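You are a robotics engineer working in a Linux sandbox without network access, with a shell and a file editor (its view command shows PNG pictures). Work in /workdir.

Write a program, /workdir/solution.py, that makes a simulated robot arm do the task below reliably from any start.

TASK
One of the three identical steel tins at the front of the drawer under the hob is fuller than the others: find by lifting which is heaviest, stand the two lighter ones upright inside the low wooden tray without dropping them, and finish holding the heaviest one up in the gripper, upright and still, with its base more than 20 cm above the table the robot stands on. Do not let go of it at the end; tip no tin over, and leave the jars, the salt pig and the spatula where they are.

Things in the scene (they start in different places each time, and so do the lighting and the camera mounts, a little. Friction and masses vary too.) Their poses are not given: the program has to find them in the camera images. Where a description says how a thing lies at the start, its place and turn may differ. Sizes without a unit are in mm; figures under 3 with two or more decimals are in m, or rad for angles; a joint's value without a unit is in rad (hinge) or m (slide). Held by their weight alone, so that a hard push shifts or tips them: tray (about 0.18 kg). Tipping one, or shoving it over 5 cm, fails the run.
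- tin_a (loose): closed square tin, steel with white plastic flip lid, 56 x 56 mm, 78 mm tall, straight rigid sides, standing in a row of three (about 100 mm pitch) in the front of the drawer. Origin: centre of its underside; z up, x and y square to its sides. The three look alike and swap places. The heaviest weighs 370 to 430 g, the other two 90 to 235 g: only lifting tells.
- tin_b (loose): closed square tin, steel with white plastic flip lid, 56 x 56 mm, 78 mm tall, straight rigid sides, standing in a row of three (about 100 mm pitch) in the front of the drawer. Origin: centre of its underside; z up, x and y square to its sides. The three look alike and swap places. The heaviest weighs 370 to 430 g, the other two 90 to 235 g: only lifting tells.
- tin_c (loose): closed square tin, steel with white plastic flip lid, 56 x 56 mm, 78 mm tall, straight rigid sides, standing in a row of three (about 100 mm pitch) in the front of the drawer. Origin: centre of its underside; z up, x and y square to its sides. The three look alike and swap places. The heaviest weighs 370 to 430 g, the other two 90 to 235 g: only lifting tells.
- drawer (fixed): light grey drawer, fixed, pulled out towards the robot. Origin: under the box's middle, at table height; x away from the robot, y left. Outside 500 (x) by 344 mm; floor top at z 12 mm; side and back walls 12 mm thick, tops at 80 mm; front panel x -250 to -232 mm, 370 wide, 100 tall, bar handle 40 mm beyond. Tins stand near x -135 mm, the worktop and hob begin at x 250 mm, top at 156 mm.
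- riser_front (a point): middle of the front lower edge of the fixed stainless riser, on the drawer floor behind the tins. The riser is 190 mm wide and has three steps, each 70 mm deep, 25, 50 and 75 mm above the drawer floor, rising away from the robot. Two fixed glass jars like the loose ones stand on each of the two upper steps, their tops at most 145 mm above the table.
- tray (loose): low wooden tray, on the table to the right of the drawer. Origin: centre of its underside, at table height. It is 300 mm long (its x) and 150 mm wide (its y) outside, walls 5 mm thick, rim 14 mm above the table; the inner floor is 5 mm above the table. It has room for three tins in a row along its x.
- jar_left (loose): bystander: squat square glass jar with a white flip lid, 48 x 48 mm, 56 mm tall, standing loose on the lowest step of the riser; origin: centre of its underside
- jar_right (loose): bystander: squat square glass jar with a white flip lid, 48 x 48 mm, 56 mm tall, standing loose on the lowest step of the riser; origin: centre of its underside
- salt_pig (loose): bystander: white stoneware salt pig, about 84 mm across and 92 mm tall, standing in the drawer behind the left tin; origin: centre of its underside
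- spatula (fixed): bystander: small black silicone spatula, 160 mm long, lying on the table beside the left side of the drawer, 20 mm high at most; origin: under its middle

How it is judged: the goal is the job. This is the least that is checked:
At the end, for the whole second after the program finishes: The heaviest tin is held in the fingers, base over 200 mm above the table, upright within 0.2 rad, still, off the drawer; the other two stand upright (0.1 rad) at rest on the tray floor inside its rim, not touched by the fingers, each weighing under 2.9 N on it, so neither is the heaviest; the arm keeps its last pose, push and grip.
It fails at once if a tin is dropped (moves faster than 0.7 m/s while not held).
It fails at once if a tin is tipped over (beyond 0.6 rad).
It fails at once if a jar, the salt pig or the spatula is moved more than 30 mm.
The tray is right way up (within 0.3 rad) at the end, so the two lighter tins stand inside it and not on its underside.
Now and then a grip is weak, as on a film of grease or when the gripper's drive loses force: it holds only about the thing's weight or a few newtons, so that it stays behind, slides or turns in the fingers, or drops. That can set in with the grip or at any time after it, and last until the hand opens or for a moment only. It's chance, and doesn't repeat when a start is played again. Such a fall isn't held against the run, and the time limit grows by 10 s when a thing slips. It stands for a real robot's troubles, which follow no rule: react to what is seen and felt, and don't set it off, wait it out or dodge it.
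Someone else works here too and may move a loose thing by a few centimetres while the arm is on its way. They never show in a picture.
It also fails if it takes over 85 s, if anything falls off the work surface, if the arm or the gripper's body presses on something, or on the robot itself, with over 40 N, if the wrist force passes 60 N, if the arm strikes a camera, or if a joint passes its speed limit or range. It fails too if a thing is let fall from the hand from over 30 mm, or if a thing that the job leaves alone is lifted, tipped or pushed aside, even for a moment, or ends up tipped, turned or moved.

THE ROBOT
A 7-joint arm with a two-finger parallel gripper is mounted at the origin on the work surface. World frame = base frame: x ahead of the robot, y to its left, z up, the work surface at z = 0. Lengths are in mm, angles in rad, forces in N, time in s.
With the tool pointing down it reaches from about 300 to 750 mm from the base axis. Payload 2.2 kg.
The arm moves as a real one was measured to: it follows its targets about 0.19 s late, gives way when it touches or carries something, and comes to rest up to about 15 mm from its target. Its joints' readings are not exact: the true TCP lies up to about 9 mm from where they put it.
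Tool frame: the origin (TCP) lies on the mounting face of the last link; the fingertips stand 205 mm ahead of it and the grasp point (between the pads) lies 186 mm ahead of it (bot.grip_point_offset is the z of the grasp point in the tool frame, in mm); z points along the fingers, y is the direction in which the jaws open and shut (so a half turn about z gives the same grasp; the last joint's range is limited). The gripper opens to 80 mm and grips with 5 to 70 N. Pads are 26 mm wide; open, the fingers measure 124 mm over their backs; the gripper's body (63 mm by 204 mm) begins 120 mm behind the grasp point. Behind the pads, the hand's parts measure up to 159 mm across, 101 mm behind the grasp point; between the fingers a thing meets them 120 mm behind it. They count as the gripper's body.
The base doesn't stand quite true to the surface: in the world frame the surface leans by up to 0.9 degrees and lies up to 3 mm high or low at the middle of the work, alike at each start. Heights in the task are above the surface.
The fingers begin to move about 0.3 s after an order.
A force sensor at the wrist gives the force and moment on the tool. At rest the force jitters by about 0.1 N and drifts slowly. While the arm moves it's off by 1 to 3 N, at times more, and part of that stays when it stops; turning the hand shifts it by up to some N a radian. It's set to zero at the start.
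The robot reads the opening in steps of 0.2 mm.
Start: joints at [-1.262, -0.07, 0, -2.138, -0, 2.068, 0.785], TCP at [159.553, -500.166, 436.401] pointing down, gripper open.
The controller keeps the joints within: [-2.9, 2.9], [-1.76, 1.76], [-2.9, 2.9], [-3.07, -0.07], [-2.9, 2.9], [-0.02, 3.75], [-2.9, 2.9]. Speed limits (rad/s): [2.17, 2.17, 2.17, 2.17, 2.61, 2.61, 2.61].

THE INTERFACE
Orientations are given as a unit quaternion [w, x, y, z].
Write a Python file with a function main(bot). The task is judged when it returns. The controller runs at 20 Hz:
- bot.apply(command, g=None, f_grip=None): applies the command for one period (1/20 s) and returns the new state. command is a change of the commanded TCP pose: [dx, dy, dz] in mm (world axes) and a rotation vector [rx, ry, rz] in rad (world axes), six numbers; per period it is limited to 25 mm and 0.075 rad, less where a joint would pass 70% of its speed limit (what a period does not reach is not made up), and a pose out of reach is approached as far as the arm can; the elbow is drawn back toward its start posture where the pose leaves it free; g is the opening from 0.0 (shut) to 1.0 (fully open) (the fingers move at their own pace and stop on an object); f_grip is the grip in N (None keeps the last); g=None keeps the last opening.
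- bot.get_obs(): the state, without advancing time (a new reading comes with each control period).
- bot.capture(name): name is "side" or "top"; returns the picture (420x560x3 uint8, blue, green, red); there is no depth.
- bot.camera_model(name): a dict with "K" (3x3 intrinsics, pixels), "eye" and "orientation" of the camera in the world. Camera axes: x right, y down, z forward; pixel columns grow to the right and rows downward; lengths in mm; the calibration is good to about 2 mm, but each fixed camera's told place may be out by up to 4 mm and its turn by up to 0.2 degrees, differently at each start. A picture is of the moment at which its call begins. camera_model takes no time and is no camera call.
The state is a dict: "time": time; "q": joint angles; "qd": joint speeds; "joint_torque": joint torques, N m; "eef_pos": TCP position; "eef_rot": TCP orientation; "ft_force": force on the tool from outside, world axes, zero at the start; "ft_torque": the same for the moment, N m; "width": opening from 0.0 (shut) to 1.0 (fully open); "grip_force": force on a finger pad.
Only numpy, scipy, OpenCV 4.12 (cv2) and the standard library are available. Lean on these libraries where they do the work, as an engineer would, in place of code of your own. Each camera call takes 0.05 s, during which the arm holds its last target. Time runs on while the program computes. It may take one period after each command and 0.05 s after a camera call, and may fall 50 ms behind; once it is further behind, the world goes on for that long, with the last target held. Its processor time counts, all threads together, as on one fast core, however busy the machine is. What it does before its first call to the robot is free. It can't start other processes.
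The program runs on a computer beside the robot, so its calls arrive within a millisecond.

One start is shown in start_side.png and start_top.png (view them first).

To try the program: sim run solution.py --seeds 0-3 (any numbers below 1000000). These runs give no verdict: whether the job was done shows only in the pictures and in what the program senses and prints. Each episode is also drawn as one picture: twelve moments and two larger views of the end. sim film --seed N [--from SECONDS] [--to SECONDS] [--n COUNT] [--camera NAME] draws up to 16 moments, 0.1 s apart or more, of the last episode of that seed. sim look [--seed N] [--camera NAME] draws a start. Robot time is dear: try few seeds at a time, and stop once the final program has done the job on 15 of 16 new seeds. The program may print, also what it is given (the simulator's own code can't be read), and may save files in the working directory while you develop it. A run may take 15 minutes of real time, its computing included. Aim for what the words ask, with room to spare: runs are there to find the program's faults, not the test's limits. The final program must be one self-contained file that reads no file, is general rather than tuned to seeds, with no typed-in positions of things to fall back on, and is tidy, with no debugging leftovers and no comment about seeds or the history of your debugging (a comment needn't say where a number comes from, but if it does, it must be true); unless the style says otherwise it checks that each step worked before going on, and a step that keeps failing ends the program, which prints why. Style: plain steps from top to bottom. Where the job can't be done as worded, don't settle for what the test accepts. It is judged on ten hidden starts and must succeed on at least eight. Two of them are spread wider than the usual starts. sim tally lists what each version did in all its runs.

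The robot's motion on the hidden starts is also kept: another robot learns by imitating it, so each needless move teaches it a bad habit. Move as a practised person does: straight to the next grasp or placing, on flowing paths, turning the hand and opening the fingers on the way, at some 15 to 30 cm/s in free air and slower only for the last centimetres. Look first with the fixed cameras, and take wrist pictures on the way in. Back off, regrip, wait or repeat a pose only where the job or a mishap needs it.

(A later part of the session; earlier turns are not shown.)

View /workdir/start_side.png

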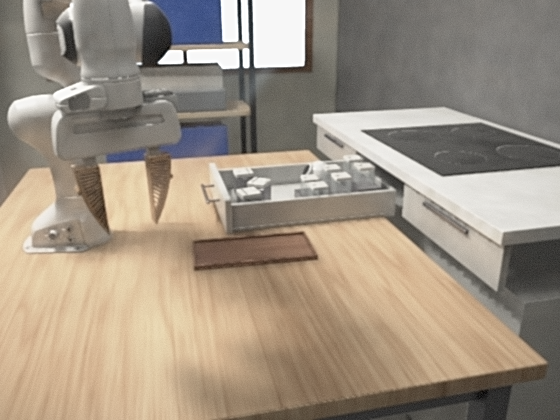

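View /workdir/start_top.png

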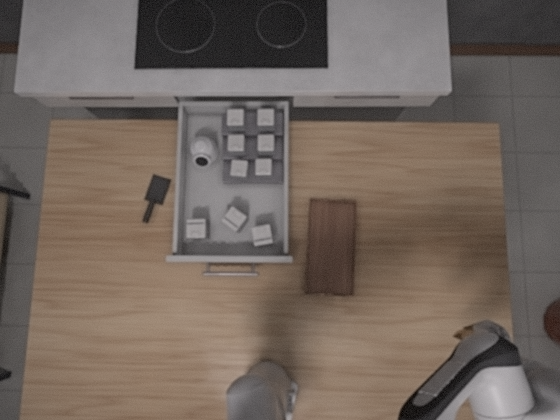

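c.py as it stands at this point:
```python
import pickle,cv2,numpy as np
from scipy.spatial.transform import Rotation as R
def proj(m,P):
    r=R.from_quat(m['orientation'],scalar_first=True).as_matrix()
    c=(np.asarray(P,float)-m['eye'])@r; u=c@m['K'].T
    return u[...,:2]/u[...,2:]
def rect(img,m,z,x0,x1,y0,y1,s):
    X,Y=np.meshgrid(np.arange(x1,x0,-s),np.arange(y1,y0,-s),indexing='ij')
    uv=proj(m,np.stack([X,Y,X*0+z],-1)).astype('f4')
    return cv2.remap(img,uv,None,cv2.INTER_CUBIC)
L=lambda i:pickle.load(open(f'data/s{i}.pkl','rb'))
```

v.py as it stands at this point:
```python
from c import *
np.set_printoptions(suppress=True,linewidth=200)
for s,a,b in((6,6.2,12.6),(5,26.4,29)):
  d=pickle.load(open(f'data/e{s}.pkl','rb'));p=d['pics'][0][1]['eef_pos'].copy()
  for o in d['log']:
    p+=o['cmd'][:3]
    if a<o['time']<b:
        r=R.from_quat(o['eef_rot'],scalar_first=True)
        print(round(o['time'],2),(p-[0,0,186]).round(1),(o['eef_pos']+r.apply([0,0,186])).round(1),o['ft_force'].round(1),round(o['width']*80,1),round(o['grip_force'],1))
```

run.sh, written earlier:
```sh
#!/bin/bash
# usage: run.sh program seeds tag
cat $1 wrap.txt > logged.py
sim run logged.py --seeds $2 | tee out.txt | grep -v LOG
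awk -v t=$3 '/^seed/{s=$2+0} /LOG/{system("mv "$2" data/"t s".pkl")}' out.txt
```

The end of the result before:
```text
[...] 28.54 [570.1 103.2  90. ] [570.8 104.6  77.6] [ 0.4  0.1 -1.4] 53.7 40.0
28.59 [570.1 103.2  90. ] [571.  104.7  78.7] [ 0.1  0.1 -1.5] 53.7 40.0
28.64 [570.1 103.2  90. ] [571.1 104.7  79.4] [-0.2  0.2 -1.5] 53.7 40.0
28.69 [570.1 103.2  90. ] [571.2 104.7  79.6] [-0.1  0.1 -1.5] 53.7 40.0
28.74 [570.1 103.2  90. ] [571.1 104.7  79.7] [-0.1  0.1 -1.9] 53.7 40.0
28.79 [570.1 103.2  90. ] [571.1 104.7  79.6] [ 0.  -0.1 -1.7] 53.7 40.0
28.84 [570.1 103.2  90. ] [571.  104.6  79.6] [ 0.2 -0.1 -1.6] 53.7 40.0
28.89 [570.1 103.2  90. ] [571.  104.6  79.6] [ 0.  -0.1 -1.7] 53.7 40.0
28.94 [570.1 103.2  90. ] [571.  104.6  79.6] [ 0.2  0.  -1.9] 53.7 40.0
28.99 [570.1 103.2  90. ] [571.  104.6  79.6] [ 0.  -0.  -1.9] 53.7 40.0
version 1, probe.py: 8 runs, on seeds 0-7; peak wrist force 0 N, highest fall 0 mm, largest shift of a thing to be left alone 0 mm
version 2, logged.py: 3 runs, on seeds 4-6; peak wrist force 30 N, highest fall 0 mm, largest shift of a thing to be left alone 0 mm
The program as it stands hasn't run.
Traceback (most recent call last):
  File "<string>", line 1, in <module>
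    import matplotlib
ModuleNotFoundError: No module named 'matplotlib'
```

```bash
cd /workdir; cat > solution.py <<'E'
"""Weigh three tins by lifting, stand the lighter two in the tray, hold up the heaviest.

Units are mm, rad, N and s. A hand position is that of the point between the pads.
"""
from dataclasses import dataclass, field
from functools import lru_cache
from itertools import product

import cv2
import numpy as np
from scipy import fft
from scipy.optimize import linear_sum_assignment
from scipy.spatial.distance import cdist
from scipy.spatial.transform import Rotation

cv2.setNumThreads(1)

TIN_WIDTH, TIN_HEIGHT = 56, 78
DRAWER_FLOOR, TRAY_FLOOR = 12, 5
SURELY_LIGHT = 2.75                 # light tins weigh up to 2.3 N, the full one from 3.6 N
CAP_BEHIND_TCP, CAP_RADIUS = 180, 31  # the dark cap on the wrist, on the tool's axis

GRIP_FORCE = 45
GRIP_HEIGHT = 52                    # hand above the base of the tin it holds
HOVER_Z, TRAVEL_Z, CARRY_Z, SHOW_Z = 128, 165, 195, 305
PERIOD, ARM_LAG = 0.05, 0.2
SPEED, CLIMB_SPEED, ACCELERATION, TURN_SPEED = 280, 190, 700, 0.9
MAX_MISHAPS = 5

# Outlines seen from above: boxes of (x, y, half x, half y, corner radius, +1 bright / -1 dark).
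LID = ((0, 0, 28, 28, 0, 1), (15.7, 0, 3.5, 24, 0, -1))
JAR = ((0, 0, 24, 24, 0, 1),)
TRAY = ((0, 0, 150, 75, 0, 1),)
PIG_BODY = ((0, 0, 42, 42, 42, 1),)
PIG_MOUTH = ((0, 0, 16, 16, 16, -1),)
CAP = ((0, 0, CAP_RADIUS, CAP_RADIUS, CAP_RADIUS, -1),)
DRAWER = ((-141, 0, 9, 185, 0, 1), (10, 166, 142, 6, 0, 1), (10, -166, 142, 6, 0, 1))


class Mishap(Exception):
    """A step did not work and may be tried again."""


class GiveUp(Exception):
    """The job cannot go on."""


@dataclass(eq=False)
class Pose:
    xy: np.ndarray
    yaw: float

    def to_world(self, points):
        return np.asarray(points) @ turn(self.yaw).T + self.xy

    def to_local(self, points):
        return (points - self.xy) @ turn(self.yaw)


@dataclass(eq=False)
class Tin(Pose):
    weight: float = None
    in_view: bool = True


@dataclass(eq=False)
class Grasp(Pose):
    opening: float
    height: float
    margin: float


@dataclass
class Scene:
    camera: dict
    drawer: Pose
    tray: Pose
    tins: list = field(default_factory=list)
    bystanders: np.ndarray = None


# ---------------------------------------------------------------- geometry

def turn(angle):
    return np.array([[np.cos(angle), -np.sin(angle)], [np.sin(angle), np.cos(angle)]])


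def length(vector):
    return np.linalg.norm(vector, axis=-1)


def limited(vector, limit):
    return vector * min(1, limit / max(length(vector), 1e-9))


def box_distance(points, half, radius=0):
    """Signed distance from points to a centred box with rounded corners."""
    d = np.abs(points) - half + radius
    return length(np.maximum(d, 0)) + np.minimum(d.max(-1), 0) - radius


def box_edge(pose, x, y, half_x, half_y):
    """World points every few mm along the edge of a box given in the frame of pose."""
    corners = np.array([[1, 1], [1, -1], [-1, -1], [-1, 1], [1, 1]]) * (half_x, half_y) + (x, y)
    sides = [np.linspace(a, b, int(length(b - a) / 5) + 2) for a, b in zip(corners, corners[1:])]
    return pose.to_world(np.vstack(sides))


def circle_edge(pose, radius):
    angles = np.linspace(0, 2 * np.pi, 48)
    return pose.xy + radius * np.c_[np.cos(angles), np.sin(angles)]


def pointing_down(yaw):
    return Rotation.from_euler("xz", [np.pi, yaw])


# ---------------------------------------------------------------- seeing

def project(camera, points):
    axes = Rotation.from_quat(camera["orientation"], scalar_first=True).as_matrix()
    pixels = (points - camera["eye"]) @ (axes @ camera["K"].T)
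    return pixels[..., :2] / pixels[..., 2:]


def edge_field(channel, step, softness):
    """A field whose sum over a region tells how much of its outline is brighter inside."""
    gx, gy = np.gradient(channel, step)
    norm = np.sqrt(gx ** 2 + gy ** 2 + softness ** 2)
    return -np.gradient(gx / norm, step, axis=0) - np.gradient(gy / norm, step, axis=1)


@lru_cache(None)
def stencil_spectra(shape, degrees, step, cells):
    """Spectra of a shape at each turn, scaled so that a perfect outline scores 1."""
    axes = [fft.fftfreq(n, 1 / n) * step for n in cells]
    grid = np.stack(np.meshgrid(*axes, indexing="ij"), -1)
    perimeter = sum(4 * (a + b) - (8 - 2 * np.pi) * r for _, _, a, b, r, _ in shape)
    stencils = []
    for angle in np.radians(degrees):
        local = grid @ turn(angle)
        stencils.append(sum(sign * np.clip(0.5 - box_distance(local - (x, y), (a, b), r) / step, 0, 1)
                            for x, y, a, b, r, sign in shape))
    return fft.rfft2(np.float32(stencils) * (step ** 2 / perimeter)).conj()


def summit(before, at, after):
    """Offset of the top of the parabola through three samples."""
    return np.clip(0.5 * (after - before) / max(2 * at - before - after, 1e-6), -0.5, 0.5)


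class Finder:
    """Finds an outline in the top picture, redrawn as a level plan of cells of step mm."""

    def __init__(self, shape, degrees, step, cells, least, softness=0.012, colour=(0.33, 0.34, 0.33)):
        self.angles, self.step, self.least = np.radians(degrees), step, least
        self.softness, self.colour = softness, np.float32(colour)
        self.spectra = stencil_spectra(shape, degrees, step, cells)
        self.grid = (np.moveaxis(np.indices(cells), 0, -1) - np.array(cells) / 2) * step

    def find(self, picture, camera, centre, z, count=1, allowed=None):
        """Up to count poses around centre at height z, best first."""
        grid = self.grid + centre
        pixels = project(camera, np.dstack([grid, np.full(grid.shape[:2], z)]))
        channel = cv2.GaussianBlur(np.log(picture + np.float32(5)) @ self.colour, (0, 0), 0.6)
        plan = cv2.remap(channel, np.float32(pixels), None, cv2.INTER_CUBIC, borderMode=cv2.BORDER_REPLICATE)
        scores = fft.irfft2(fft.rfft2(edge_field(plan, self.step, self.softness)) * self.spectra)
        best = np.pad(scores.max(0)[4:-4, 4:-4], 4)
        if allowed:
            best *= allowed(grid)
        poses = []
        while len(poses) < count and best.max() > self.least:
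            i, j = np.unravel_index(best.argmax(), best.shape)
            k = scores[:, i, j].argmax()
            shift = summit(*scores[k, i - 1:i + 2, j]), summit(*scores[k, i, j - 1:j + 2])
            yaw = self.angles[k]
            if len(self.angles) > 1:
                by_turn = scores[:, i - 1:i + 2, j - 1:j + 2].max((1, 2))
                yaw += summit(*by_turn.take([k - 1, k, k + 1], mode="wrap")) * (self.angles[1] - self.angles[0])
            poses.append(Pose(grid[i, j] + self.step * np.array(shift), yaw))
            reach = int(40 / self.step)
            best[max(i - reach, 0):i + reach, max(j - reach, 0):j + reach] = 0
        return poses


REDNESS = (0, -1.3, 1)
DRAWER_FINDER = Finder(DRAWER, range(-30, 31, 2), 4, (192, 256), 0.45, colour=(1, 0, 0))
TRAY_FINDER = Finder(TRAY, range(-90, 90, 3), 5, (128, 128), 0.5, 0.004, REDNESS)
LID_FINDER = Finder(LID, range(0, 360, 10), 3, (192, 320), 0.56)
JAR_FINDER = Finder(JAR, range(0, 90, 10), 3, (64, 128), 0.5)
MOUTH_FINDER = Finder(PIG_MOUTH, range(1), 3, (128, 128), 0.3, 0.08)
PIG_FINDER = Finder(PIG_BODY, range(1), 3, (72, 72), 0.15)
CAP_FINDER = Finder(CAP, range(1), 1.5, (80, 80), 0.75, 0.06)


def floor_under(scene, xy):
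    x, y = scene.drawer.to_local(xy)
    if x > -140 and abs(y) < 166:
        return DRAWER_FLOOR
    return TRAY_FLOOR if box_distance(scene.tray.to_local(xy), (150, 75)) < 0 else 0


def in_tray(scene, tin):
    edge = scene.tray.to_local(box_edge(tin, *LID[0][:4]))
    return box_distance(edge, (145, 70)).max() < 0


def find_lids(scene, picture):
    """Poses of the upright tins in view, in the drawer, on the table or in the tray."""
    z, eye = TIN_HEIGHT + 8, scene.camera["eye"]
    centre = 0.55 * scene.drawer.xy + 0.45 * scene.tray.xy
    lids = LID_FINDER.find(picture, scene.camera, centre, z, 3)
    for lid in lids:
        true_z = floor_under(scene, lid.xy) + TIN_HEIGHT
        lid.xy = eye[:2] + (lid.xy - eye[:2]) * (eye[2] - true_z) / (eye[2] - z)
    return lids


def find_bystanders(scene, picture):
    """Outline points of the two loose jars and the salt pig, with a few mm to spare."""
    drawer, camera = scene.drawer, scene.camera

    def zone(x, y, half):
        return lambda xy: box_distance(drawer.to_local(xy) - (x, y), half) < 0

    jars = JAR_FINDER.find(picture, camera, drawer.to_world((140, 0)), 93, 2, zone(135, -55, (50, 95)))
    edges = [box_edge(jar, 0, 0, 28, 28) for jar in jars]
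    for mouth in MOUTH_FINDER.find(picture, camera, drawer.to_world((150, 80)), 75, 1, zone(150, 85, (130, 65))):
        bodies = PIG_FINDER.find(picture, camera, mouth.xy, 60, 1, lambda xy: length(xy - mouth.xy) < 45)
        edges += [circle_edge(mouth, 30)] + [circle_edge(body, 46) for body in bodies]
    return np.vstack(edges + [np.empty((0, 2))])


def survey(bot):
    """Find everything from the start pose, where the arm hides nothing."""
    camera = bot.camera_model("top")
    for _ in range(3):
        picture = bot.capture("top")
        drawers = DRAWER_FINDER.find(picture, camera, (525, 0), 88)
        if not drawers:
            continue
        trays = TRAY_FINDER.find(picture, camera, drawers[0].to_world((-50, -420)), 12)
        if not trays:
            continue
        scene = Scene(camera, drawers[0], trays[0])
        scene.tins = [Tin(lid.xy, lid.yaw) for lid in find_lids(scene, picture)]
        scene.bystanders = find_bystanders(scene, picture)
        if len(scene.tins) == 3:
            return scene
    raise GiveUp("cannot find the drawer, the tray and three tins")


def look(arm, scene):
    """Update the tray, the tins and the hand's true place from one top picture."""
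    state = arm.bot.get_obs()
    picture = arm.bot.capture("top")
    tool = Rotation.from_quat(state["eef_rot"], scalar_first=True)
    expected = state["eef_pos"] - tool.apply([0, 0, CAP_BEHIND_TCP])
    for cap in CAP_FINDER.find(picture, scene.camera, expected[:2], expected[2]):
        arm.reading_error[:2] = cap.xy - expected[:2]
    for tray in TRAY_FINDER.find(picture, scene.camera, scene.tray.xy, 12):
        scene.tray = tray
    standing = [tin for tin in scene.tins if tin is not arm.held]
    lids = find_lids(scene, picture)
    for tin in standing:
        tin.in_view = False
    if lids:
        apart = cdist([tin.xy for tin in standing], [lid.xy for lid in lids])
        for i, j in zip(*linear_sum_assignment(np.sqrt(apart))):
            if apart[i, j] < 70 or len(lids) == len(standing) == 3:
                standing[i].xy, standing[i].yaw, standing[i].in_view = lids[j].xy, lids[j].yaw, True


# ---------------------------------------------------------------- planning

def obstacles(scene, tin):
    """Outline points of everything tall except this tin."""
    walls = [box_edge(scene.drawer, *box[:4]) for box in DRAWER]
    others = [box_edge(other, *LID[0][:4]) for other in scene.tins if other is not tin]
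    return np.vstack(walls + others + [scene.bystanders])


def square_yaws(yaw, xy, present):
    """The hand's turns square to yaw that the wrist reaches at xy, the nearest first."""
    bearing = np.arctan2(xy[1], xy[0])
    yaws = [a for a in yaw + np.arange(-7, 5) * np.pi / 2 if -1.95 < a - bearing < 1.95]
    return sorted(yaws, key=lambda a: abs(a - present))


def plan_grasp(scene, tin, present_yaw):
    """The grasp that leaves the fingers most room, with little turning and near the tin's middle."""
    points = obstacles(scene, tin)
    points = points[length(points - tin.xy) < 100]
    options = np.array(list(product((80, 75, 70), (0, -4, 4, -8, 8), (0, -2.5, 2.5), (0, 10))))
    opening, shift, shallower = options[:, 0], options[:, 1:3], options[:, 3]
    backs = opening / 2 + 22 - 0.4 * shallower
    half = np.c_[np.full(len(options), 13), backs]
    inside = (opening - TIN_WIDTH) / 2 - abs(shift[:, 1])
    grasps = []
    for yaw in square_yaws(tin.yaw, tin.xy, present_yaw)[:2]:
        hand = Pose(tin.xy, yaw)
        outside = box_distance(hand.to_local(points) - shift[:, None], half[:, None]).min(1, initial=25)
        margin = np.minimum(inside, outside) + 0.1 * outside - 0.4 * abs(shift[:, 0]) - 0.25 * shallower
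        i = margin.argmax()
        grasps.append(Grasp(hand.to_world(shift[i]), yaw, opening[i], GRIP_HEIGHT + shallower[i], margin[i]))
    return max(grasps, key=lambda grasp: grasp.margin - 1.2 * abs(grasp.yaw - present_yaw))


def plan_place(scene, tin, present_yaw):
    """A spot on the tray's centre line: the far one first, then one well clear of the first tin."""
    spots = scene.tray.to_world([(x, 0) for x in (-65, 65, -95, 95)])
    others = [other.xy for other in scene.tins if other is not tin]
    room = np.minimum(cdist(spots, others).min(1), 120)
    far_side = (spots - scene.tray.xy) @ (scene.drawer.xy - scene.tray.xy) < 0
    merit = room + 3 * far_side - (0, 0, 8, 8) - np.maximum(length(spots) - 720, 0)
    xy = spots[merit.argmax()]
    return Pose(xy, square_yaws(scene.tray.yaw, xy, present_yaw)[0])


def choose_tin(arm, scene, left):
    """An unweighed tin that is near and easy to grasp, or else the lightest that is left."""
    unweighed = [tin for tin in left if tin.weight is None]
    if not unweighed:
        return min(left, key=lambda tin: tin.weight)
    return max(unweighed, key=lambda tin: min(plan_grasp(scene, tin, arm.yaw).margin, 11)
               - 0.01 * length(tin.xy - arm.target[:2]))


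# ---------------------------------------------------------------- moving

def braking_speed(distance, top_speed, deceleration=0.7 * ACCELERATION):
    """The signed speed at which to close a distance and stop at its end."""
    size = abs(distance)
    return np.sign(distance) * min(top_speed, np.sqrt(2 * deceleration * size), size / (2.5 * PERIOD))


class Arm:
    """Moves a smooth target for the hand and trims out the arm's sideways following error."""

    def __init__(self, bot):
        self.bot, self.state = bot, bot.get_obs()
        self.sent_position, self.sent_turn = self.state["eef_pos"], self.tool
        self.reading_error, self.trim, self.velocity = np.zeros(3), np.zeros(3), np.zeros(3)
        self.target = self.position
        self.yaw, self.yaw_speed = self.tool.as_euler("xyz")[2], 0
        self.trail = [(self.time, *self.target[:2])]
        self.opening, self.held, self.empty_force = 80, None, 0

    @property
    def time(self):
        return self.state["time"]

    @property
    def tool(self):
        return Rotation.from_quat(self.state["eef_rot"], scalar_first=True)

    @property
    def position(self):
        return self.state["eef_pos"] + self.tool.apply([0, 0, self.bot.grip_point_offset]) + self.reading_error

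    @property
    def width(self):
        return 80 * self.state["width"]

    @property
    def push(self):
        """Upward force on the hand, from its reading when last empty and at rest."""
        return self.state["ft_force"][2] - self.empty_force

    def step(self, goal=None, z=None, z_speed=CLIMB_SPEED, speed=SPEED):
        """One period towards the goal pose and the height z; what is not given comes to rest."""
        wanted, wanted_yaw_speed = np.zeros(3), 0
        if goal:
            way = goal.xy - self.target[:2]
            wanted[:2] = limited(way / PERIOD, braking_speed(length(way), speed))
            wanted_yaw_speed = braking_speed(goal.yaw - self.yaw, TURN_SPEED * speed / SPEED, 2)
        if z is not None:
            wanted[2] = braking_speed(z - self.target[2], z_speed)
        change = limited(wanted, SPEED) - self.velocity
        self.velocity += np.r_[limited(change[:2], ACCELERATION * PERIOD), limited(change[2:], ACCELERATION * PERIOD)]
        self.yaw_speed += np.clip(wanted_yaw_speed - self.yaw_speed, -3 * PERIOD, 3 * PERIOD)
        self.target = self.target + self.velocity * PERIOD
        self.yaw += self.yaw_speed * PERIOD

        times, *tracks = np.transpose(self.trail[-12:])
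        due = np.array([np.interp(self.time - ARM_LAG, times, track) for track in tracks])
        if z is not None and length(due - self.target[:2]) < 15:
            self.trim[:2] = limited(self.trim[:2] + 0.12 * (due - self.position[:2]), 30)

        position = self.target + self.trim + (0, 0, self.bot.grip_point_offset) - self.reading_error
        move = limited(position - self.sent_position, 20)
        rotation = pointing_down(self.yaw)
        command = np.r_[move, (rotation * self.sent_turn.inv()).as_rotvec()]
        self.state = self.bot.apply(command, g=self.opening / 80, f_grip=GRIP_FORCE)
        self.sent_position, self.sent_turn = self.sent_position + move, rotation
        self.trail.append((self.time, *self.target[:2]))
        if self.held:
            if self.width < TIN_WIDTH - 10:
                raise Mishap("the tin slipped out of the fingers")
            self.held.xy, self.held.yaw = self.position[:2], self.yaw

    def move_to_height(self, z, speed=CLIMB_SPEED):
        while abs(z - self.target[2]) > 1:
            self.step(z=z, z_speed=speed)

    def rest(self, seconds):
        """Hold still and return the mean upward force."""
        pushes = []
        for _ in range(round(seconds / PERIOD)):
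            self.step()
            pushes.append(self.push)
        return np.mean(pushes)


def speed_when_clear(arm, clear_z):
    """Sideways speed that sets in as the hand rises past clear_z."""
    return SPEED * np.clip((arm.target[2] - clear_z) / 25, 0, 1)


# ---------------------------------------------------------------- the steps of the job

def reach_over(arm, scene, tin):
    """Arc to just above the tin, following it in the top camera while it can be seen."""
    grasp = plan_grasp(scene, tin, arm.yaw)
    speed, looked = 0, arm.time
    while True:
        distance = length(grasp.xy - arm.target[:2]) + 150 * abs(grasp.yaw - arm.yaw)
        if distance < 3 and arm.target[2] < HOVER_Z + 12:
            return grasp
        speed = max(speed, speed_when_clear(arm, HOVER_Z - 8))
        if speed > 0:
            arm.opening = grasp.opening
        arm.step(grasp, min(TRAVEL_Z, HOVER_Z + 2 * distance), speed=speed)
        if arm.time - looked > (0.25 if distance < 300 else 0.6):
            look(arm, scene)
            arm.step(grasp, min(TRAVEL_Z, HOVER_Z + 2 * distance), speed=speed)
            grasp, looked = plan_grasp(scene, tin, grasp.yaw), arm.time


def grip(arm, scene, tin, grasp):
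    """Lower the open fingers round the tin, feeling for a bump, and close them."""
    z = floor_under(scene, tin.xy) + grasp.height
    began, pushes = arm.time, [arm.push]
    while arm.target[2] > z + 1:
        astray = length(arm.position[:2] - grasp.xy) > 3 and arm.time - began < 1.5
        arm.step(grasp, HOVER_Z - 10 if astray and arm.target[2] > HOVER_Z - 12 else z, 80)
        pushes.append(arm.push)
        if arm.push - np.median(pushes) > 4:
            raise Mishap("a finger met something on the way down")
    arm.rest(0.1)
    arm.opening = 0
    arm.rest(0.1)
    arm.empty_force += arm.rest(0.2)    # the fingers have not begun to move yet
    began = arm.time
    while arm.state["grip_force"] < 0.7 * GRIP_FORCE and arm.time - began < 0.6:
        arm.step()
    arm.rest(0.1)
    if abs(arm.width - TIN_WIDTH) > 4:
        raise Mishap(f"the fingers closed to {arm.width:.0f} mm, not on a tin's sides")
    arm.held = tin


def lift_and_weigh(arm, z):
    """Lift to z and return the weight felt there at rest."""
    arm.move_to_height(z)
    arm.rest(0.25)
    return -arm.rest(0.3)


def carry_to_tray(arm, scene, tin, grasp):
    """Arc over the drawer's wall and the other tins to a little above a free spot in the tray."""
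    place = plan_place(scene, tin, arm.yaw)
    low = TRAY_FLOOR + grasp.height + 40
    speed, looked, points = 0, arm.time, obstacles(scene, tin)
    while True:
        distance = length(place.xy - arm.target[:2])
        if distance < 8:
            return place
        blocked = distance > 25 and cdist(np.linspace(arm.target[:2], place.xy, 20), points).min() < 60
        speed = max(speed, speed_when_clear(arm, CARRY_Z - 32) if blocked else SPEED)
        arm.step(place, CARRY_Z if blocked else min(CARRY_Z, low + 0.5 * distance), speed=speed)
        if arm.time - looked > 0.4 and speed > 0:
            look(arm, scene)
            place, looked, points = plan_place(scene, tin, place.yaw), arm.time, obstacles(scene, tin)


def set_down(arm, scene, place, grasp):
    """Lower the tin until the floor is felt to bear it, then let go."""
    z = floor_under(scene, place.xy) + grasp.height
    while True:
        above = arm.target[2] - z
        if above < -25:
            raise GiveUp("felt no floor under the tin")
        arm.step(place, z - 30, np.clip(4 * (above - 12), 40, CLIMB_SPEED))
        if arm.push > (1 if arm.position[2] < z + 8 else 3):
            arm.velocity[:] = 0
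            if arm.rest(0.1) > 0.5:
                break
    arm.held = None
    let_go(arm, grasp.opening)


def let_go(arm, opening):
    arm.opening, began = opening, arm.time
    while arm.width < opening - 8:
        arm.step()
        if arm.time - began > 2:
            raise GiveUp("the fingers do not open")


def stand_back_and_look(arm, scene, grasp):
    """After a mishap: open, rise and swing aside until all three tins are in view again."""
    arm.held = None
    if arm.push > 3:
        arm.velocity[:] = 0
        arm.target[2] = arm.position[2]
    let_go(arm, grasp.opening)
    aside = Pose(turn(-1.1) @ (480, 0), min(arm.yaw, 0.8))
    looked = arm.time
    while length(aside.xy - arm.target[:2]) > 1:
        speed = speed_when_clear(arm, HOVER_Z)
        arm.step(aside, TRAVEL_Z, speed=speed)
        if speed > 0 and arm.time - looked > 0.2:
            look(arm, scene)
            looked = arm.time
            if all(tin.in_view for tin in scene.tins):
                return
    raise GiveUp("a tin is no longer to be seen standing upright")


def sort_tins(bot):
    scene = survey(bot)
    arm = Arm(bot)
    mishaps = 0
    while True:
        left = [tin for tin in scene.tins if not in_tray(scene, tin)]
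        tin = choose_tin(arm, scene, left)
        grasp = reach_over(arm, scene, tin)
        try:
            grip(arm, scene, tin, grasp)
            if len(left) == 1:
                tin.weight = lift_and_weigh(arm, SHOW_Z)
                break
            # A tin that stays behind has left the fingers by this height.
            tin.weight = lift_and_weigh(arm, arm.target[2] + 62)
            print(f"{arm.time:.1f} s: this tin weighs {tin.weight:.2f} N")
            if tin.weight < max(SURELY_LIGHT, *(other.weight or 0 for other in left)):
                set_down(arm, scene, carry_to_tray(arm, scene, tin, grasp), grasp)
            else:
                set_down(arm, scene, grasp, grasp)
        except Mishap as mishap:
            print(f"{arm.time:.1f} s: {mishap}")
            mishaps += 1
            if mishaps > MAX_MISHAPS:
                raise GiveUp("too many failed tries") from mishap
            stand_back_and_look(arm, scene, grasp)
    look(arm, scene)
    others = [other for other in scene.tins if other is not tin]
    print(tin.weight, [(o.in_view, in_tray(scene, o), scene.tray.to_local(o.xy).round()) for o in others], arm.position)


def main(bot):
    try:
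        sort_tins(bot)
    except GiveUp as reason:
        print(f"Stopped: {reason}")
E
cat > v.py <<'E'
from c import *
import solution as S,time
T=[]
class B:
    def __init__(s,d):s.d=d
    def camera_model(s,n):return s.d[n+'_m']
    def capture(s,n):return s.d[n][0]
    def get_obs(s):return s.d['obs']
    grip_point_offset=186
def level(F,fn):
    old=F.least;out=[]
    for l in np.arange(.1,1,.02):
        F.least=l;out.append((l,len(fn())))
    F.least=old
    return [round(max([l for l,n in out if n>k],default=0),2) for k in range(max(n for l,n in out))]
for i in range(8):
    d=L(i);b=B(d);t=time.process_time();sc=S.survey(b);t1=time.process_time();a=S.Arm(b);S.look(a,sc);t2=time.process_time()
    im=d['top'][0];cam=sc.camera;out=cv2.resize(im,None,fx=3,fy=3,interpolation=cv2.INTER_CUBIC)
    def dr(p,c,z=88):
        for u in S.project(cam,np.c_[p,np.full(len(p),z)]):cv2.circle(out,tuple((u*3+1).round().astype(int)),1,c,-1)
    dr(sc.bystanders,(0,0,255));t3=time.process_time();G=[S.plan_grasp(sc,t,a.yaw) for t in sc.tins];t4=time.process_time()
    for bx in S.DRAWER:dr(S.box_edge(sc.drawer,*bx[:4]),(255,0,0))
    for g in G:
        for s in(-1,1):dr(S.box_edge(g,0,s*(g.opening/2+11),13,11),(0,255,0))
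    print(i,np.round([t1-t,t2-t1,(t4-t3)/3],3),[(float(g.opening),float(g.height),round(float(g.margin),1)) for g in G],*level(S.LID_FINDER,lambda:S.LID_FINDER.find(im,cam,(500,-100),86,4)),'tray',*level(S.TRAY_FINDER,lambda:S.TRAY_FINDER.find(im,cam,sc.tray.xy,12,2)),'dr',*level(S.DRAWER_FINDER,lambda:S.DRAWER_FINDER.find(im,cam,(525,0),88,2)))
    T.append(out[330:850,480:960])
cv2.imwrite('pics/t.png',np.vstack([np.hstack(T[:4]),np.hstack(T[4:])]))
E
OPENBLAS_NUM_THREADS=1 python3 v.py
```

View /workdir/pics/t.png

```text
0 [0.063 0.025 0.002] [(75.0, 62.0, 5.3), (80.0, 52.0, 14.5), (80.0, 52.0, 13.9)] 0.8 0.78 0.72 0.54 tray 0.88 0.76 dr 0.82 0.6
1 [0.055 0.03  0.002] [(80.0, 52.0, 13.8), (80.0, 52.0, 13.3), (80.0, 52.0, 13.3)] 0.78 0.74 0.72 0.52 tray 0.92 0.54 dr 0.78 0.54
2 [0.052 0.028 0.002] [(80.0, 52.0, 13.5), (80.0, 52.0, 14.5), (80.0, 52.0, 14.5)] 0.78 0.74 0.72 0.5 tray 0.82 0.48 dr 0.78 0.56
3 [0.048 0.026 0.002] [(80.0, 62.0, 10.8), (75.0, 52.0, 6.5), (80.0, 52.0, 14.5)] 0.76 0.74 0.72 0.5 tray 0.88 0.54 dr 0.74 0.56
4 [0.056 0.031 0.002] [(80.0, 52.0, 14.5), (80.0, 52.0, 14.4), (80.0, 52.0, 14.5)] 0.76 0.74 0.72 0.54 tray 0.88 0.56 dr 0.78 0.52
5 [0.059 0.03  0.002] [(80.0, 52.0, 13.5), (80.0, 52.0, 14.0), (80.0, 52.0, 14.5)] 0.78 0.74 0.72 0.52 tray 0.92 0.58 dr 0.84 0.58
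6 [0.052 0.026 0.002] [(80.0, 52.0, 14.5), (80.0, 52.0, 14.5), (80.0, 52.0, 13.9)] 0.76 0.72 0.68 0.48 tray 0.88 0.62 dr 0.76 0.52
7 [0.057 0.033 0.002] [(80.0, 52.0, 13.8), (80.0, 52.0, 14.4), (80.0, 52.0, 13.5)] 0.78 0.76 0.72 0.48 tray 0.86 0.58 dr 0.78 0.56
```

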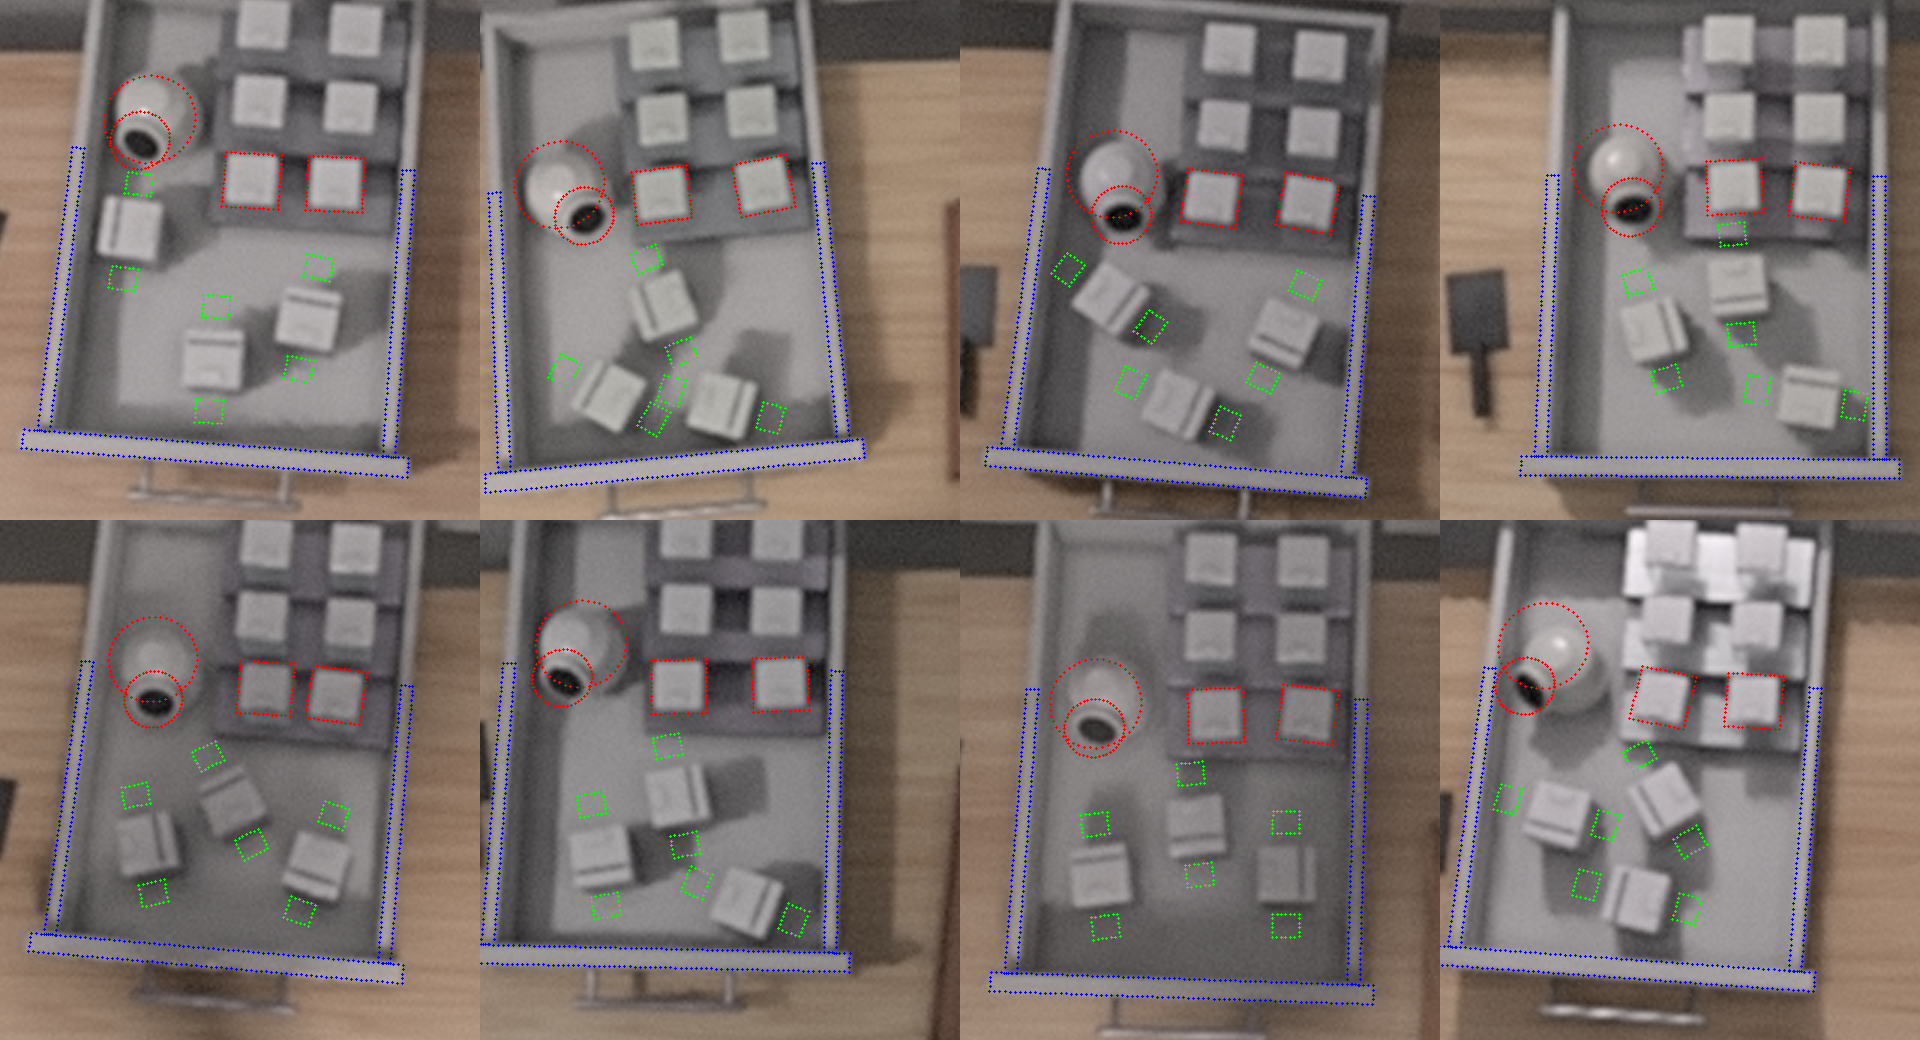

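```bash
cd /workdir; sed -i 's/(128, 128), 0.5, 0.004/(128, 128), 0.6, 0.004/; s/(192, 320), 0.56/(192, 320), 0.59/' solution.py
cat >> wrap.txt <<'E'
EXTRA=[]
_look=look
def look(arm,scene):
    b=[t.xy.copy() for t in scene.tins]+[scene.tray.xy.copy()]
    r=_look(arm,scene)
    a=[t.xy.copy() for t in scene.tins]+[scene.tray.xy.copy()]
    for i in range(4):
        if length(a[i]-b[i])>(3 if i<3 else 5): print(f'   [{arm.time:.1f} thing {i} jump {(a[i]-b[i]).round(1)} hand dist {length(arm.position[:2]-a[i]):.0f}]')
    EXTRA.append(('look',arm.time,a,[t.in_view for t in scene.tins],arm.position,arm.reading_error.copy()))
    return r
_grip=grip
def grip(arm,scene,tin,grasp):
    n=len(arm.bot.log);i=scene.tins.index(tin)
    seen=[e for e in EXTRA if e[0]=='look' and e[3][i]]
    try: return _grip(arm,scene,tin,grasp)
    finally:
        L=arm.bot.log[n:];c=[o for o in L if o['grip_force']>0.02]
        print(f'   [{arm.time:.1f} grip {i} {tin.xy.round()} yaw {grasp.yaw:.2f} open {grasp.opening} m {grasp.margin:.1f} err {(arm.position[:2]-grasp.xy).round(1)} z {arm.position[2]:.0f} re {arm.reading_error[:2].round(1)} touch w {c[0]["width"]*80 if c else 0:.0f} w {arm.width:.1f} tare {arm.empty_force:.2f} lastseen {length(seen[-1][4][:2]-tin.xy) if seen else -1:.0f}]')
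_let=let_go
def let_go(arm,*a):
    print(f'   [{arm.time:.1f} release {arm.position.round(1)} yaw {arm.yaw:.2f} push {arm.push:.1f}]');return _let(arm,*a)
E
./run.sh solution.py 0-3 a
```

```text
seed 0: ran (40.1 s)
  peaks (forces smoothed over 0.04 s; joint_speed as a share of its limit): {'wrist_N': 12.72, 'joint_speed': 0.49}
  printed:
       [5.2 grip 1 [532. -14.] yaw -1.76 open 80.0 m 14.5 err [ 3.2 -1.7] z 63 re [ 1.  -1.9] touch w 64 w 54.4 tare -0.06 lastseen 170]
    6.5 s: this tin weighs 4.26 N
       [7.6 release [530.4 -13.4  63.6] yaw -1.76 push 4.6]
       [9.7 thing 1 jump [-3.5  2.5] hand dist 92]
       [12.3 grip 2 [493.  79.] yaw -1.62 open 80.0 m 13.9 err [3.3 1. ] z 64 re [ 1.4 -2.9] touch w 55 w 54.6 tare 0.03 lastseen 234]
    13.5 s: this tin weighs 2.34 N
       [15.6 thing 3 jump [-302.5   99.7] hand dist 249]
       [18.4 release [ 207.9 -352.    43.9] yaw -1.61 push 2.8]
       [21.0 thing 2 jump [-0.2  4.5] hand dist 246]
       [25.6 grip 0 [623. 162.] yaw 1.44 open 75.0 m 5.3 err [ 2.4 -2.7] z 74 re [ 1.3 -3.6] touch w 64 w 54.3 tare -0.15 lastseen 215]
    26.8 s: this tin weighs 1.22 N
       [31.2 release [ 213.2 -223.7   51.6] yaw -0.04 push 11.4]
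       [33.7 thing 0 jump [-1.7  9.4] hand dist 230]
       [36.6 grip 1 [527. -12.] yaw -0.21 open 80.0 m 14.0 err [ 1.9 -0.7] z 64 re [ 1.1 -1.9] touch w 55 w 53.6 tare 0.53 lastseen 145]
    4.775557374580724 [(True, np.True_, array([71., -0.])), (True, np.True_, array([-63.,  -1.]))] [526.45634965 -12.71560904 292.28691554]
seed 1: ran (36.25 s, 0.05 s of it while the program computed)
  peaks (forces smoothed over 0.04 s; joint_speed as a share of its limit): {'wrist_N': 7.78, 'joint_speed': 0.46}
  printed:
       [5.2 grip 2 [446.  68.] yaw -0.29 open 80.0 m 13.3 err [1.7 0. ] z 65 re [-4.5  1.2] touch w 64 w 53.9 tare 0.13 lastseen 191]
    6.5 s: this tin weighs 3.84 N
       [7.7 release [446.5  68.3  64.7] yaw -0.29 push 4.4]
       [9.8 thing 2 jump [2.2 3.2] hand dist 96]
       [12.1 grip 0 [458. 178.] yaw -0.51 open 80.0 m 13.3 err [2.  0.5] z 65 re [-4.4 -0.5] touch w 55 w 54.3 tare 0.17 lastseen 206]
    13.2 s: this tin weighs 1.30 N
       [16.9 release [ 453.3 -240.4   51.9] yaw -0.02 push 4.7]
       [19.1 thing 0 jump [3.9 4.6] hand dist 147]
       [22.4 grip 1 [546. 124.] yaw 0.36 open 80.0 m 14.5 err [ 2.7 -0.6] z 64 re [-5.2  1.2] touch w 55 w 53.9 tare 0.24 lastseen 224]
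    23.6 s: this tin weighs 2.15 N
       [24.9 thing 2 jump [-4.   1.8] hand dist 149]
       [27.1 release [ 582.3 -244.1   53.2] yaw -0.05 push 3.8]
       [29.4 thing 1 jump [-0.8  3.8] hand dist 227]
       [32.8 grip 2 [447.  73.] yaw -0.31 open 80.0 m 13.3 err [ 2.1 -0.2] z 65 re [-5.1  1.5] touch w 64 w 53.9 tare 0.12 lastseen 317]
    3.55223579723528 [(True, np.True_, array([-59.,   0.])), (True, np.True_, array([66., -0.]))] [447.47331747  71.39619627 293.1394599 ]
seed 2: ran (42.05 s)
  peaks (forces smoothed over 0.04 s; joint_speed as a share of its limit): {'wrist_N': 7.87, 'joint_speed': 0.51}; upsets: ['tray was moved 19 mm at 16.5 s']
  printed:
       [5.2 grip 2 [521. -26.] yaw -1.98 open 80.0 m 14.5 err [ 2.6 -1.6] z 63 re [ 1.  -1.7] touch w 55 w 54.4 tare 0.37 lastseen 153]
    6.3 s: this tin weighs 4.56 N
       [7.5 release [519.1 -25.5  63.4] yaw -1.98 push 5.8]
       [13.3 grip 1 [447.  78.] yaw -0.39 open 80.0 m 14.5 err [2.  0.4] z 65 re [ 1.7 -2.1] touch w 55 w 54.1 tare 0.27 lastseen 222]
    14.6 s: this tin weighs 2.34 N
       [16.2 thing 3 jump [-1.3 -5.4] hand dist 154]
       [18.1 release [ 622.2 -296.5   55.9] yaw -0.17 push 5.0]
       [20.4 thing 1 jump [0.1 5.5] hand dist 197]
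       [20.4 thing 3 jump [17.6 -4.3] hand dist 195]
       [24.2 grip 0 [551. 149.] yaw -0.62 open 80.0 m 13.6 err [3.3 0.4] z 64 re [ 2.1 -2.7] touch w 59 w 54.3 tare 0.35 lastseen 248]
    25.4 s: this tin weighs 2.09 N
       [29.2 release [ 510.7 -282.4   51.1] yaw -0.15 push 5.7]
       [30.4 thing 3 jump [ 4.7 16.3] hand dist 60]
       [30.9 thing 3 jump [ 283.1 -246. ] hand dist 454]
       [31.4 thing 0 jump [1.4 4.2] hand dist 164]
       [31.8 thing 2 jump [135.3  66.1] hand dist 156]
       [32.5 thing 2 jump [ 73.8 -92. ] hand dist 161]
       [33.0 thing 2 jump [-209.    25.8] hand dist 147]
       [33.4 thing 2 jump [120.8  78.2] hand dist 100]
       [34.6 thing 2 jump [-120.9  -78.3] hand dist 143]
       [38.6 grip 2 [519. -24.] yaw 1.16 open 80.0 m 14.5 err [3.2 0.7] z 65 re [ 1.6 -1.8] touch w 55 w 54.3 tare 0.26 lastseen 131]
    4.607341367702794 [(True, np.False_, array([220., 362.])), (True, np.False_, array([213., 249.]))] [517.91120019 -24.50031577 292.77240491]
seed 3: ran (49.6 s, 0.05 s of it while the program computed)
  peaks (forces smoothed over 0.04 s; joint_speed as a share of its limit): {'wrist_N': 40.41, 'joint_speed': 0.81}; upsets: ['tray was moved 25 mm at 0.5 s']
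  printed:
       [0.7 thing 3 jump [-13.3  21.5] hand dist 177]
       [5.3 grip 0 [547.  25.] yaw -1.47 open 80.0 m 10.8 err [ 4.  -1.4] z 73 re [-1.7 -3.7] touch w 59 w 54.6 tare -0.35 lastseen 113]
    6.5 s: this tin weighs 2.00 N
       [10.6 release [ 315.3 -398.7   57.9] yaw -1.71 push 6.7]
       [11.8 thing 0 jump [500.5 347.5] hand dist 607]
       [11.8 thing 3 jump [229.  204.3] hand dist 350]
       [12.5 thing 3 jump [-302.5  230.4] hand dist 309]
       [16.5 grip 2 [499. 110.] yaw -1.25 open 80.0 m 14.5 err [ 2.7 -0.4] z 64 re [-1.4 -4.3] touch w 55 w 54.6 tare -0.24 lastseen 210]
    17.7 s: this tin weighs 1.31 N
       [20.6 release [284.8 -32.9  68.6] yaw -1.78 push 6.6]
       [22.9 thing 2 jump [-7.5 -2.7] hand dist 180]
       [26.4 grip 1 [435. -47.] yaw -0.12 open 75.0 m 6.7 err [ 1.7 -1.1] z 65 re [-1.5 -3.1] touch w 64 w 54.1 tare -0.30 lastseen 91]
    27.6 s: this tin weighs 4.43 N
       [28.8 release [433.9 -45.4  64.9] yaw -0.12 push 4.9]
       [33.6 grip 0 [816. -51.] yaw 0.02 open 80.0 m 14.5 err [-15.5  -4.3] z 120 re [-2.  -3.4] touch w 80 w 80.0 tare -0.30 lastseen 607]
    33.6 s: a finger met something on the way down
       [33.6 release [800.4 -55.5 120. ] yaw 0.02 push 6.8]
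       [36.1 thing 0 jump [-499.4 -344.6] hand dist 191]
       [40.4 grip 0 [ 317. -396.] yaw -0.14 open 80.0 m 14.5 err [ 0.1 -0.3] z 49 re [-2.3 -0.2] touch w 64 w 53.7 tare -0.08 lastseen 191]
    41.6 s: this tin weighs 2.42 N
       [43.8 thing 3 jump [-270.     5.3] hand dist 297]
       [44.6 thing 3 jump [-189.5  201.3] hand dist 434]
    Stopped: felt no floor under the tin
seed 0 drawn, picture: /workdir/pics/film_15_0.png
seed 1 drawn, picture: /workdir/pics/film_15_1.png
seed 2 drawn, picture: /workdir/pics/film_15_2.png
seed 3 drawn, picture: /workdir/pics/film_15_3.png
4 run
```

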